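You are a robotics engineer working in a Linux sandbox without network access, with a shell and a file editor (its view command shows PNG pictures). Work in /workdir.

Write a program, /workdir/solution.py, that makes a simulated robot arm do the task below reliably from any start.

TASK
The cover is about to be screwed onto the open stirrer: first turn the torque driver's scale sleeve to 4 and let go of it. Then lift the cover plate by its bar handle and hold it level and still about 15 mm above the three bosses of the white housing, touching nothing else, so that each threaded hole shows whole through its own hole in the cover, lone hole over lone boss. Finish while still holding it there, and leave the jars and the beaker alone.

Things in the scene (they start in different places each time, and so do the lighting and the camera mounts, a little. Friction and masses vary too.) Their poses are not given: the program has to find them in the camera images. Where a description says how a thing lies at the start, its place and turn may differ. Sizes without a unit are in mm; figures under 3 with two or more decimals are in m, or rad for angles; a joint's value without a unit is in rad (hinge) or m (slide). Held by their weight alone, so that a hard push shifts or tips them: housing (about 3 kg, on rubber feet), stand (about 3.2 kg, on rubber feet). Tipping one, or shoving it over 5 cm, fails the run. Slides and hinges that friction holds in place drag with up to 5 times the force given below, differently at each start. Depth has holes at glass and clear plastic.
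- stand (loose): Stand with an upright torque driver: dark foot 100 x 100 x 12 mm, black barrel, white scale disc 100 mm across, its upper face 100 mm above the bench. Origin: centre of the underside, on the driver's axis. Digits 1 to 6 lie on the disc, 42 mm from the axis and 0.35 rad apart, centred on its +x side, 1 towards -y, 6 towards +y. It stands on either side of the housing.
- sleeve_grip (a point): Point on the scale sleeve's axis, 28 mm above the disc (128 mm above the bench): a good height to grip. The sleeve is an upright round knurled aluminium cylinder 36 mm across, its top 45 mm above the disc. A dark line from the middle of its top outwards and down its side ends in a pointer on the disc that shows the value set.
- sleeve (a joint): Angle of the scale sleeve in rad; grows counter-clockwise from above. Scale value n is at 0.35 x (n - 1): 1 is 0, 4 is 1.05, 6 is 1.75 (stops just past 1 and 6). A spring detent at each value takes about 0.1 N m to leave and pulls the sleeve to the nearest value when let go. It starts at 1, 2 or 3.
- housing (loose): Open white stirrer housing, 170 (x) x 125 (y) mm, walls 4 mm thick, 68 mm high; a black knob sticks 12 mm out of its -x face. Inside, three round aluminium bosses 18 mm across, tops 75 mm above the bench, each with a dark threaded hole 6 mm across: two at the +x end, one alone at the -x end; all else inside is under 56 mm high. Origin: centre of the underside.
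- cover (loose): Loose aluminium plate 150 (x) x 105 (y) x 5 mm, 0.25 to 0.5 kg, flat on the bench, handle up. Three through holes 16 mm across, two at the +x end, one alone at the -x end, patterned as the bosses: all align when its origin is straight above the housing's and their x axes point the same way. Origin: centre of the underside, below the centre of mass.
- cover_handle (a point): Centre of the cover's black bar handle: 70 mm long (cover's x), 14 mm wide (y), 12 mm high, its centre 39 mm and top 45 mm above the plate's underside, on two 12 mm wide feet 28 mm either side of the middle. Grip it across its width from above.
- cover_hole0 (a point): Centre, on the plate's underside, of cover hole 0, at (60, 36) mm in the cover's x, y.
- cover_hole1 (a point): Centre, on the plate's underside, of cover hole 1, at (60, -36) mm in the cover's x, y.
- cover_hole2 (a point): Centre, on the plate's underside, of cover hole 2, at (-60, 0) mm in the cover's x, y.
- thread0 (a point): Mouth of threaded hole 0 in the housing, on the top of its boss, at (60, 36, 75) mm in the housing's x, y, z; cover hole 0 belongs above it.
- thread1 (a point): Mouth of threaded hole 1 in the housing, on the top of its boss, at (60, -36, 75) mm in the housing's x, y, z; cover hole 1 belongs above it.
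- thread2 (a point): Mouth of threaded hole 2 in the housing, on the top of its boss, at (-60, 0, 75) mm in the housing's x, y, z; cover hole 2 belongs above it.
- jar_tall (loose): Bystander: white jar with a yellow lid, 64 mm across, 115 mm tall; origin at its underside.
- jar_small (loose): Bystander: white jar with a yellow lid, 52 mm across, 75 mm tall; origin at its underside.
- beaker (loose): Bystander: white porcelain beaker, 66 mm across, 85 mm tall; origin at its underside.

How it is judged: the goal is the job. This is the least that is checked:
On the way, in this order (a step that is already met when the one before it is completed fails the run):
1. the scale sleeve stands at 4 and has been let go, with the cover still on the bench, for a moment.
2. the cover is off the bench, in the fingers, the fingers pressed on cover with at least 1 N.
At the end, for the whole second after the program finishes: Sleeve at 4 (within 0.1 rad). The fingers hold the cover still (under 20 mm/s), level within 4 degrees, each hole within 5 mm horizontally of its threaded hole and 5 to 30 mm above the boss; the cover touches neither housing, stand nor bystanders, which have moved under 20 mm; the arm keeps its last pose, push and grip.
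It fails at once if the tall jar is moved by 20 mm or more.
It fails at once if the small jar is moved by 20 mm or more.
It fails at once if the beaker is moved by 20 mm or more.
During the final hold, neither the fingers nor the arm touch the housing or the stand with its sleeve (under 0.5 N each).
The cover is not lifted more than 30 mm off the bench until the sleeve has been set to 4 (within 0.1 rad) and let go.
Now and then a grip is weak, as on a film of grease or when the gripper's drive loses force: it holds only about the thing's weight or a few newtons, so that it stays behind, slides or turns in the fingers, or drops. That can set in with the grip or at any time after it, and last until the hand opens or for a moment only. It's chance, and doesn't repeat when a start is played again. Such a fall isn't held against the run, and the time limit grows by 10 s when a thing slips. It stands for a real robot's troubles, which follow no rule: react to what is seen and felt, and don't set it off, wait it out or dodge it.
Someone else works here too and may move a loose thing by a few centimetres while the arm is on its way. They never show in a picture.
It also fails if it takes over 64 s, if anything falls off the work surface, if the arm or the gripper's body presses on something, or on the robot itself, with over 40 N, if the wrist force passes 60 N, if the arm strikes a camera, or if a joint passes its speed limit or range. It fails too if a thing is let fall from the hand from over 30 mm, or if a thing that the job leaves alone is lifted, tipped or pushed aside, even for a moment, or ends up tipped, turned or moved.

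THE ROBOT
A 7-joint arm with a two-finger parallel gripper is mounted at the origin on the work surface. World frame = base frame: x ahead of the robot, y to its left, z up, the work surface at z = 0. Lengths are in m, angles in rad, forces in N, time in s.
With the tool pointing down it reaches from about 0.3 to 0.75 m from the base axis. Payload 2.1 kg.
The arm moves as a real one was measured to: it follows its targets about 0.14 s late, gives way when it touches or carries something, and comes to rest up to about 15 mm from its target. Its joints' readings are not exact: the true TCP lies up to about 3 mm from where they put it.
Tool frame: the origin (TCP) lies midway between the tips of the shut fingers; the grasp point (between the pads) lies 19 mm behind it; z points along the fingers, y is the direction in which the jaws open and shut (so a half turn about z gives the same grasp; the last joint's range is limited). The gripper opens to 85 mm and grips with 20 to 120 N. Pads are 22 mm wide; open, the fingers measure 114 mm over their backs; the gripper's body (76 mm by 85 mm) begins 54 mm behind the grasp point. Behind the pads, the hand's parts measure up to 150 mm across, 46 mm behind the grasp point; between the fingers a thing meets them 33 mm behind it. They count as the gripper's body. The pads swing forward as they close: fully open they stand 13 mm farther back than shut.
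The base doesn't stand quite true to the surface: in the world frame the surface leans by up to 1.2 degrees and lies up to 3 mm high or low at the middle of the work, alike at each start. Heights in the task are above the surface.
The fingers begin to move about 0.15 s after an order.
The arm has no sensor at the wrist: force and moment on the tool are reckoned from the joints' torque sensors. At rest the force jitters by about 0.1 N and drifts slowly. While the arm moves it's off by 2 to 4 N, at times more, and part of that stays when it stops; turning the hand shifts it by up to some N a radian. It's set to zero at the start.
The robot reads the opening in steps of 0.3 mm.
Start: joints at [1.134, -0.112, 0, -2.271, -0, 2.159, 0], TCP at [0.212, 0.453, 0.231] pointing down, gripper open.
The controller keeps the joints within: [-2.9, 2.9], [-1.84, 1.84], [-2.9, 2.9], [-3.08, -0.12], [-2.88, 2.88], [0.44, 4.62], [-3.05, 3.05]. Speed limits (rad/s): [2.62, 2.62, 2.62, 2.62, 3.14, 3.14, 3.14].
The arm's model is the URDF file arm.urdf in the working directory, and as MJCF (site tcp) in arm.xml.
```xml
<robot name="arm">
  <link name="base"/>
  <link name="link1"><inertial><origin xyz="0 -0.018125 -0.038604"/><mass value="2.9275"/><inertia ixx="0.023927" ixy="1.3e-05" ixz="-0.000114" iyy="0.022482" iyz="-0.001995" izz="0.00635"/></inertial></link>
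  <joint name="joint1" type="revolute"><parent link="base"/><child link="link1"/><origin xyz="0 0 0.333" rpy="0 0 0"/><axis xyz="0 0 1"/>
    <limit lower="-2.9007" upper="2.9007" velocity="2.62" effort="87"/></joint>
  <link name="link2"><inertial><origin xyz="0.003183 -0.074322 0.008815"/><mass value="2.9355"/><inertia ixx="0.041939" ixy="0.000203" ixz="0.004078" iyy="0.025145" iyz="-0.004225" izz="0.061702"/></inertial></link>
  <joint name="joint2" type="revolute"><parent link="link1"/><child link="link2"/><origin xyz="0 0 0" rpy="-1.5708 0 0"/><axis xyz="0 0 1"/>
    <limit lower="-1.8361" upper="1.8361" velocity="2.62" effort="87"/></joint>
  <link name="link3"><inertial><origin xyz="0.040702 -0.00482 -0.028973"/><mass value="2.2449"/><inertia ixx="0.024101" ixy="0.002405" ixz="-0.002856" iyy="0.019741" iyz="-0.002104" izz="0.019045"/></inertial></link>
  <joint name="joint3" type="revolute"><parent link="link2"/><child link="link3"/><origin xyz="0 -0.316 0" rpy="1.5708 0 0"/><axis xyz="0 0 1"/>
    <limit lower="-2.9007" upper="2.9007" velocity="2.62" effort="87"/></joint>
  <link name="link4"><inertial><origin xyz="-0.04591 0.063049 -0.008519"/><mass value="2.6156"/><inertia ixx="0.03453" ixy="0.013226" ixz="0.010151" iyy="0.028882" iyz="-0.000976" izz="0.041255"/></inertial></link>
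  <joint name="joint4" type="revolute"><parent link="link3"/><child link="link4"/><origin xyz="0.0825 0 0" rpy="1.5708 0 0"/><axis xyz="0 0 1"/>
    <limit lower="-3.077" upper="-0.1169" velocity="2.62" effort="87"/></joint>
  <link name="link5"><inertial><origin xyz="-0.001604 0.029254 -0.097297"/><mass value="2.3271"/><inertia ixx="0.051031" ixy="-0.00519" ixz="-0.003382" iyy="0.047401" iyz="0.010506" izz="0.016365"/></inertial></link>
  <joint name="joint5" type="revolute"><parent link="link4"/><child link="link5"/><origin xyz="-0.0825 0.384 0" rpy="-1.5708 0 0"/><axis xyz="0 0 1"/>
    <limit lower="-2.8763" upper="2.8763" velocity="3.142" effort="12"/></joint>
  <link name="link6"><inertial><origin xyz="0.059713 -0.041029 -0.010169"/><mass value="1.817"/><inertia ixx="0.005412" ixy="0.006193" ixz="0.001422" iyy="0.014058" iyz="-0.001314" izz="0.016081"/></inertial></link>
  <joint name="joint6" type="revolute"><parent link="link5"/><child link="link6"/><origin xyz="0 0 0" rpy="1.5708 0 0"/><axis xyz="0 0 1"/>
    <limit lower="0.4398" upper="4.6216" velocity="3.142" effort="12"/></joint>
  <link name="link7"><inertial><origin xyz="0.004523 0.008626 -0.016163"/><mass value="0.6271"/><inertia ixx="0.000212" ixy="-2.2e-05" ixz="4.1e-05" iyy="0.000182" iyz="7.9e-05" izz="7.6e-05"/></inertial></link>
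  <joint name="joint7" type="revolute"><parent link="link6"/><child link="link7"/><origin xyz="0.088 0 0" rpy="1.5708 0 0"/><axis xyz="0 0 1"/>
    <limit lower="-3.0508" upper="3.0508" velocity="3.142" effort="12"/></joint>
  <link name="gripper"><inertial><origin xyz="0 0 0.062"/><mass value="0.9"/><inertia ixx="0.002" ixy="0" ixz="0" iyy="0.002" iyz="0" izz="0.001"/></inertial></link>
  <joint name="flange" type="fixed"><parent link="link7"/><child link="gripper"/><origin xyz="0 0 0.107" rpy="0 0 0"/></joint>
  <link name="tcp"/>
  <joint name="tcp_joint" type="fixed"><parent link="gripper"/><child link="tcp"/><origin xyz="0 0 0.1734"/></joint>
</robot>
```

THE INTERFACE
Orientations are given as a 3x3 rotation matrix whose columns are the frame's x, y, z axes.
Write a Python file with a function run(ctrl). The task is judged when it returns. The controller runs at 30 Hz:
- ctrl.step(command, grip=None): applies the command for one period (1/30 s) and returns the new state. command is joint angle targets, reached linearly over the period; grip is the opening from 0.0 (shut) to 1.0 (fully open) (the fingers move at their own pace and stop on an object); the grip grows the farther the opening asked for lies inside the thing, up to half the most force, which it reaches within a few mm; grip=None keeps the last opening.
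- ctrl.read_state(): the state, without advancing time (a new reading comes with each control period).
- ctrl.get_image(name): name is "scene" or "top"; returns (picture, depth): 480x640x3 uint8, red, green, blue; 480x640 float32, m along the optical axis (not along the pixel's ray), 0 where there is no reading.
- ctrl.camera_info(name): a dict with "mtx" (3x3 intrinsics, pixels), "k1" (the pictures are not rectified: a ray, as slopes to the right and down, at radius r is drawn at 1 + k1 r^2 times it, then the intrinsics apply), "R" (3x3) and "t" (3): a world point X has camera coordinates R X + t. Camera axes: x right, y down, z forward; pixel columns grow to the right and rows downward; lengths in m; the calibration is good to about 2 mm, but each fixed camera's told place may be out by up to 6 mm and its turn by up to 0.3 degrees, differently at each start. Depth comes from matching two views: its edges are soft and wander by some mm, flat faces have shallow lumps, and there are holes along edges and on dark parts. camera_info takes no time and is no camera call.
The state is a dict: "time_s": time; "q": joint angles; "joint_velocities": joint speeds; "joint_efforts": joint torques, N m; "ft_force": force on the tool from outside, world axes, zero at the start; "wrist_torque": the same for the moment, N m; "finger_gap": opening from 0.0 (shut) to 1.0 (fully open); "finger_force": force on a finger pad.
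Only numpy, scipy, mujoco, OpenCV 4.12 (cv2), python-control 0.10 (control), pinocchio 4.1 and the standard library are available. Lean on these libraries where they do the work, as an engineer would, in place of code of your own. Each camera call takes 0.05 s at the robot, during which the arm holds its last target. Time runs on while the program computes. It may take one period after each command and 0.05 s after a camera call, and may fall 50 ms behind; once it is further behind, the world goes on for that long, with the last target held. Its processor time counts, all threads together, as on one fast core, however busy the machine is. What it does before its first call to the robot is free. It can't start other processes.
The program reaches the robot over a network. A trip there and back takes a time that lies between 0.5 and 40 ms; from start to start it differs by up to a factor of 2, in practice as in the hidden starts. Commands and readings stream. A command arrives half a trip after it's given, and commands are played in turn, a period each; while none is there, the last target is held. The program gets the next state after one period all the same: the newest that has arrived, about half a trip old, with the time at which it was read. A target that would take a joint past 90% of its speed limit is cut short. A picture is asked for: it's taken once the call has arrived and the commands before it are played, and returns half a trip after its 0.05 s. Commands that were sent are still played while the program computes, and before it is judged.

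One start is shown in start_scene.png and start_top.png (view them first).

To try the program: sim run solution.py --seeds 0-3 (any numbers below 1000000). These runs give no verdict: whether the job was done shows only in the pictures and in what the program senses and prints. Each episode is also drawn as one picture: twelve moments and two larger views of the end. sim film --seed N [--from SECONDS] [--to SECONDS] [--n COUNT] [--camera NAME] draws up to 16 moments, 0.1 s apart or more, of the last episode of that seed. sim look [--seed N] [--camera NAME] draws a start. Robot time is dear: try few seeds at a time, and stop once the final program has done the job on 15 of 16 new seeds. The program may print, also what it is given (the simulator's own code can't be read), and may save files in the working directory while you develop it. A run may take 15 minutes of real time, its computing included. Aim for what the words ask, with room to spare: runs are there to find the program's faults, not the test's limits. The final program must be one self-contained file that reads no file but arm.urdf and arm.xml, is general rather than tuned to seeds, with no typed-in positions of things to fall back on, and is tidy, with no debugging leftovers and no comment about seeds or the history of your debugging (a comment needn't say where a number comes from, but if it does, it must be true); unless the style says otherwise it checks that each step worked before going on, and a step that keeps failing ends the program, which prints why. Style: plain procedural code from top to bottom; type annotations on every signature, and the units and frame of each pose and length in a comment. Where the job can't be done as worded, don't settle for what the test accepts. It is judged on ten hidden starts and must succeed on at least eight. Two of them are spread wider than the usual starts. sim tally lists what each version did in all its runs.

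```bash
cd /workdir; ls -la; cat arm.xml; sim --help; nproc
```

View /workdir/start_scene.png

View /workdir/start_top.png

```text
total 740
drwxr-xr-x  3 agent agent   4096 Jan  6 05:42 .
drwxr-xr-x 23 root  root    4096 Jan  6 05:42 ..
-rw-r--r--  1 agent agent   3548 Jan  1  1970 arm.urdf
-rw-r--r--  1 agent agent   2514 Jan  1  1970 arm.xml
drwxr-xr-x  2 agent agent   4096 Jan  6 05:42 pics
-rw-r--r--  1 agent agent 366626 Jan  1  1970 start_scene.png
-rw-r--r--  1 agent agent 367653 Jan  1  1970 start_top.png
<mujoco model="arm">
  <compiler angle="radian" eulerseq="XYZ"/>
  <worldbody>
    <body name="link1" pos="0 0 0.333" euler="0 0 0">
      <joint name="joint1" axis="0 0 1" range="-2.9007 2.9007" armature="0.258"/>
      <inertial pos="0 -0.018125 -0.038604" mass="2.9275" fullinertia="0.023927 0.022482 0.00635 1.3e-05 -0.000114 -0.001995"/>
      <body name="link2" pos="0 0 0" euler="-1.5708 0 0">
        <joint name="joint2" axis="0 0 1" range="-1.8361 1.8361" armature="0.307"/>
        <inertial pos="0.003183 -0.074322 0.008815" mass="2.9355" fullinertia="0.041939 0.025145 0.061702 0.000203 0.004078 -0.004225"/>
        <body name="link3" pos="0 -0.316 0" euler="1.5708 0 0">
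          <joint name="joint3" axis="0 0 1" range="-2.9007 2.9007" armature="0.185"/>
          <inertial pos="0.040702 -0.00482 -0.028973" mass="2.2449" fullinertia="0.024101 0.019741 0.019045 0.002405 -0.002856 -0.002104"/>
          <body name="link4" pos="0.0825 0 0" euler="1.5708 0 0">
            <joint name="joint4" axis="0 0 1" range="-3.077 -0.1169" armature="0.19"/>
            <inertial pos="-0.04591 0.063049 -0.008519" mass="2.6156" fullinertia="0.03453 0.028882 0.041255 0.013226 0.010151 -0.000976"/>
            <body name="link5" pos="-0.0825 0.384 0" euler="-1.5708 0 0">
              <joint name="joint5" axis="0 0 1" range="-2.8763 2.8763" armature="0.03"/>
              <inertial pos="-0.001604 0.029254 -0.097297" mass="2.3271" fullinertia="0.051031 0.047401 0.016365 -0.00519 -0.003382 0.010506"/>
              <body name="link6" pos="0 0 0" euler="1.5708 0 0">
                <joint name="joint6" axis="0 0 1" range="0.4398 4.6216" armature="0.056"/>
                <inertial pos="0.059713 -0.041029 -0.010169" mass="1.817" fullinertia="0.005412 0.014058 0.016081 0.006193 0.001422 -0.001314"/>
                <body name="link7" pos="0.088 0 0" euler="1.5708 0 0">
                  <joint name="joint7" axis="0 0 1" range="-3.0508 3.0508" armature="0.037"/>
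                  <inertial pos="0.004523 0.008626 -0.016163" mass="0.6271" fullinertia="0.000212 0.000182 7.6e-05 -2.2e-05 4.1e-05 7.9e-05"/>
                  <body name="gripper" pos="0 0 0.107" euler="0 0 0">
                    <inertial pos="0 0 0.062" mass="0.9" diaginertia="0.002 0.002 0.001"/>
                    <site name="tcp" pos="0 0 0.1734"/>
                  </body>
                </body>
              </body>
            </body>
          </body>
        </body>
      </body>
    </body>
  </worldbody>
</mujoco>usage: sim [-h] {run,look,film,tally} ...

positional arguments:
  {run,look,film,tally}

options:
  -h, --help            show this help message and exit
4
```

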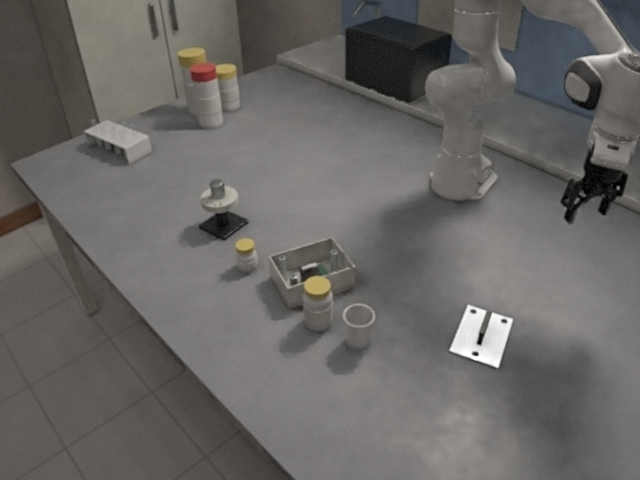

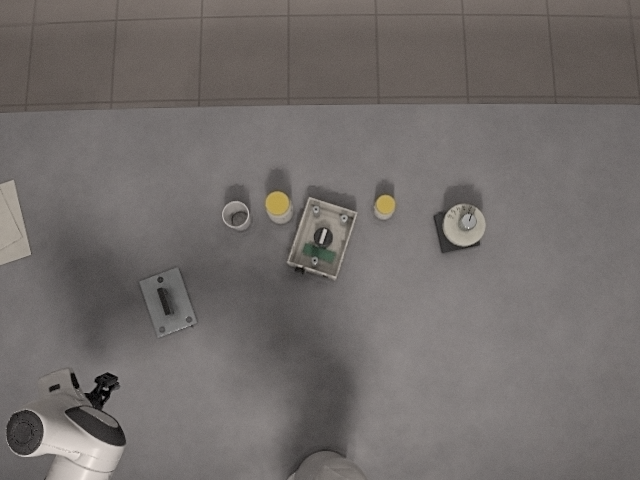

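```bash
cd /workdir; sim run --help; sim look --help; sim film --help; sim tally --help; ls pics; python3 -c "import matplotlib; print(matplotlib.__version__)"; python3 --version; pip list 2>/dev/null
```

```text
usage: sim run [-h] [--seeds SEEDS] [--film] program

positional arguments:
  program

options:
  -h, --help     show this help message and exit
  --seeds SEEDS
  --film
usage: sim look [-h] [--seed SEED] [--camera CAMERA]

options:
  -h, --help       show this help message and exit
  --seed SEED
  --camera CAMERA
usage: sim film [-h] [--seed SEED] [--from START] [--to STOP] [--n N]
                [--camera CAMERA]

options:
  -h, --help       show this help message and exit
  --seed SEED
  --from START
  --to STOP
  --n N
  --camera CAMERA
usage: sim tally [-h] [program]

positional arguments:
  program

options:
  -h, --help  show this help message and exit
3.11.2
Python 3.13.15
```

```bash
cd /workdir; mkdir -p data dev; cat > dev/grab.py <<'E'
import numpy as np, pickle, time, os
def run(ctrl):
    s=ctrl.read_state()
    d={'state':s}
    for n in ('top','scene'):
        d[n+'_info']=ctrl.camera_info(n)
        d[n]=[ctrl.get_image(n) for _ in range(4)]
    print(s, d['top_info'], d['scene_info'], ctrl.read_state()['time_s'])
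    i=0
    while os.path.exists(f'data/s{i}.pkl'): i+=1
    pickle.dump(d,open(f'data/s{i}.pkl','wb'))
    print('saved',i)
E
time sim run dev/grab.py --seeds 0-1; ls data pics
```

```text
seed 0: ran (1.85 s)
  peaks (forces smoothed over 0.04 s; joint_speed as a share of its limit): {'wrist_N': 0.04, 'joint_speed': 0.0}
  printed:
    {'time_s': 0.0, 'q': array([ 1.13398864e+00, -1.11690576e-01,  1.98357573e-05, -2.27150816e+00,
           -2.28780269e-07,  2.15902847e+00,  2.12452525e-05]), 'joint_velocities': array([-2.48958844e-03, -1.18780730e-03, -2.12903328e-03, -1.20639201e-04,
            1.08891721e-03,  3.60858647e-03,  6.73232393e-06]), 'joint_efforts': array([ 7.34452781e-02, -2.71013508e+01,  1.19210208e-02,  2.29046203e+01,
            6.55690558e-01,  2.42010245e+00, -5.20209154e-02]), 'ft_force': array([0., 0., 0.]), 'wrist_torque': array([-0.00345112, -0.00223231, -0.00519104]), 'finger_force': 0.0, 'finger_gap': 0.9983957845433256} {'mtx': array([[596.88968796,   0.        , 328.25150527],
           [  0.        , 596.88968796, 240.89169951],
           [  0.        ,   0.        ,   1.        ]]), 'k1': -0.09082382462552742, 'R': array([[-0.00728539, -0.9999222 , -0.01012487],
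           [-0.98892227,  0.00870565, -0.14817877],
           [ 0.14825539,  0.00893317, -0.98890876]]), 't': array([-0.01908209,  0.56755109,  1.41862397])} {'mtx': array([[533.1935521 ,   0.        , 321.23772316],
           [  0.        , 533.1935521 , 247.48489454],
           [  0.        ,   0.        ,   1.        ]]), 'k1': -0.13034506479014563, 'R': array([[-0.75737149,  0.6529227 ,  0.00896558],
           [ 0.42076735,  0.49848554, -0.75793601],
           [-0.49934284, -0.57026671, -0.65226729]]), 't': array([ 0.41514989, -0.15429921,  1.59487745])} 0.5417
    saved 1
seed 1: ran (1.91 s)
  peaks (forces smoothed over 0.04 s; joint_speed as a share of its limit): {'wrist_N': 0.04, 'joint_speed': 0.0}
  printed:
    {'time_s': 0.0, 'q': array([ 1.13400223e+00, -1.11678123e-01,  8.87137312e-07, -2.27152169e+00,
            3.60944936e-06,  2.15906441e+00, -5.61092880e-06]), 'joint_velocities': array([-0.00213234, -0.00028053,  0.00253194,  0.00199281,  0.00139558,
            0.0017542 ,  0.00070664]), 'joint_efforts': array([ 7.63583410e-02, -2.70796749e+01,  2.23414424e-02,  2.29304231e+01,
            6.74999223e-01,  2.42842753e+00, -5.23603026e-02]), 'ft_force': array([0., 0., 0.]), 'wrist_torque': array([ 0.00512257, -0.0117202 ,  0.00346754]), 'finger_force': 0.0, 'finger_gap': 0.9983957845433256} {'mtx': array([[596.88968796,   0.        , 328.25150527],
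           [  0.        , 596.88968796, 240.89169951],
           [  0.        ,   0.        ,   1.        ]]), 'k1': -0.09082382462552742, 'R': array([[-0.01989274, -0.99967535, -0.01592094],
           [-0.98766455,  0.02212251, -0.15501394],
           [ 0.15531583,  0.0126409 , -0.98778399]]), 't': array([0.00428318, 0.56332223, 1.43799324])} {'mtx': array([[533.1935521 ,   0.        , 321.23772316],
           [  0.        , 533.1935521 , 247.48489454],
           [  0.        ,   0.        ,   1.        ]]), 'k1': -0.13034506479014563, 'R': array([[-0.74299162,  0.66926239,  0.00716284],
           [ 0.42854728,  0.4839242 , -0.76299711],
           [-0.51411155, -0.56383084, -0.6463622 ]]), 't': array([ 0.40485736, -0.16900497,  1.56704592])} 0.6
    saved 0
2 run
data:
s0.pkl
s1.pkl

pics:

real	0m5.455s
user	0m0.023s
sys	0m0.004s
```

```bash
cd /workdir; rm data/*; cat > dev/grab.py <<'E'
import numpy as np, pickle
def run(ctrl):
    s=ctrl.read_state()
    d={'state':s}
    for n in ('top','scene'):
        d[n+'_info']=ctrl.camera_info(n)
        d[n]=[ctrl.get_image(n) for _ in range(4)]
    key='%05d'%(int(abs(d['top_info']['t'][1])*1e7)%100000)
    pickle.dump(d,open(f'data/{key}.pkl','wb'))
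    print('saved',key, ctrl.read_state()['time_s'])
E
sim run dev/grab.py --seeds 0-11 | grep -E "seed|saved" | paste - - | tee data/index.txt; ls data pics
```

```text
seed 0: ran (1.85 s)	    saved 75510 0.5417
seed 1: ran (1.91 s)	    saved 33222 0.6
seed 2: ran (1.84 s)	    saved 07644 0.5333
seed 3: ran (1.87 s)	    saved 71663 0.5667
seed 4: ran (1.95 s)	    saved 72800 0.6333
seed 5: ran (1.87 s)	    saved 67127 0.5667
seed 6: ran (1.92 s)	    saved 98879 0.6167
seed 7: ran (1.95 s)	    saved 30290 0.6333
seed 8: ran (1.9 s)	    saved 36646 0.5917
seed 9: ran (1.96 s)	    saved 50743 0.6417
seed 10: ran (1.94 s)	    saved 27739 0.625
seed 11: ran (1.92 s)	    saved 14545 0.6083
data:
07644.pkl
14545.pkl
27739.pkl
30290.pkl
33222.pkl
36646.pkl
50743.pkl
67127.pkl
71663.pkl
72800.pkl
75510.pkl
98879.pkl
index.txt

pics:
```

```bash
cd /workdir; cat > dev/common.py <<'E'
import pickle, numpy as np, cv2
def load():
    out={}
    for l in open('/workdir/data/index.txt'):
        w=l.split(); out[int(w[1][:-1])]=pickle.load(open(f'/workdir/data/{w[-2]}.pkl','rb'))
    return out
E
cat > dev/v1.py <<'E'
from common import *
D=load()
ims=[cv2.cvtColor(D[s]['top'][0][0],cv2.COLOR_RGB2BGR)[80:420,40:600] for s in sorted(D)]
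cv2.imwrite('/workdir/pics/all.png',np.vstack([np.hstack(ims[i:i+3]) for i in range(0,12,3)]))
d=D[0]
im=np.mean([x[0] for x in d['top']],0).astype(np.uint8)
a=cv2.resize(im[170:350,120:500,::-1],None,fx=4,fy=4,interpolation=cv2.INTER_CUBIC)
z=d['top'][0][1]
zz=np.clip((1.52-z)/0.2,0,1); c=cv2.applyColorMap((zz*255).astype(np.uint8),cv2.COLORMAP_TURBO); c[z==0]=0
b=cv2.resize(c[170:350,120:500],None,fx=4,fy=4,interpolation=cv2.INTER_NEAREST)
cv2.imwrite('/workdir/pics/z.png',np.vstack([a,b]))
for n in ('top','scene'):
    i=d[n+'_info']; print(-i['R'].T@i['t'])
    zs=np.array([x[1] for x in d[n]]); ok=(zs>0).all(0)
    print(np.median(zs.std(0)[ok]), np.array([x[0] for x in d[n]]).astype(float).std(0).mean())
E
cd dev; python3 v1.py
```

View /workdir/pics/all.png

View /workdir/pics/z.png

```text
[ 0.35080625 -0.03669432  1.48679549]
0.0031130207 1.5846039041364546
[1.17573739 0.71536065 0.91961541]
0.0033197617 1.2503850154572689
```

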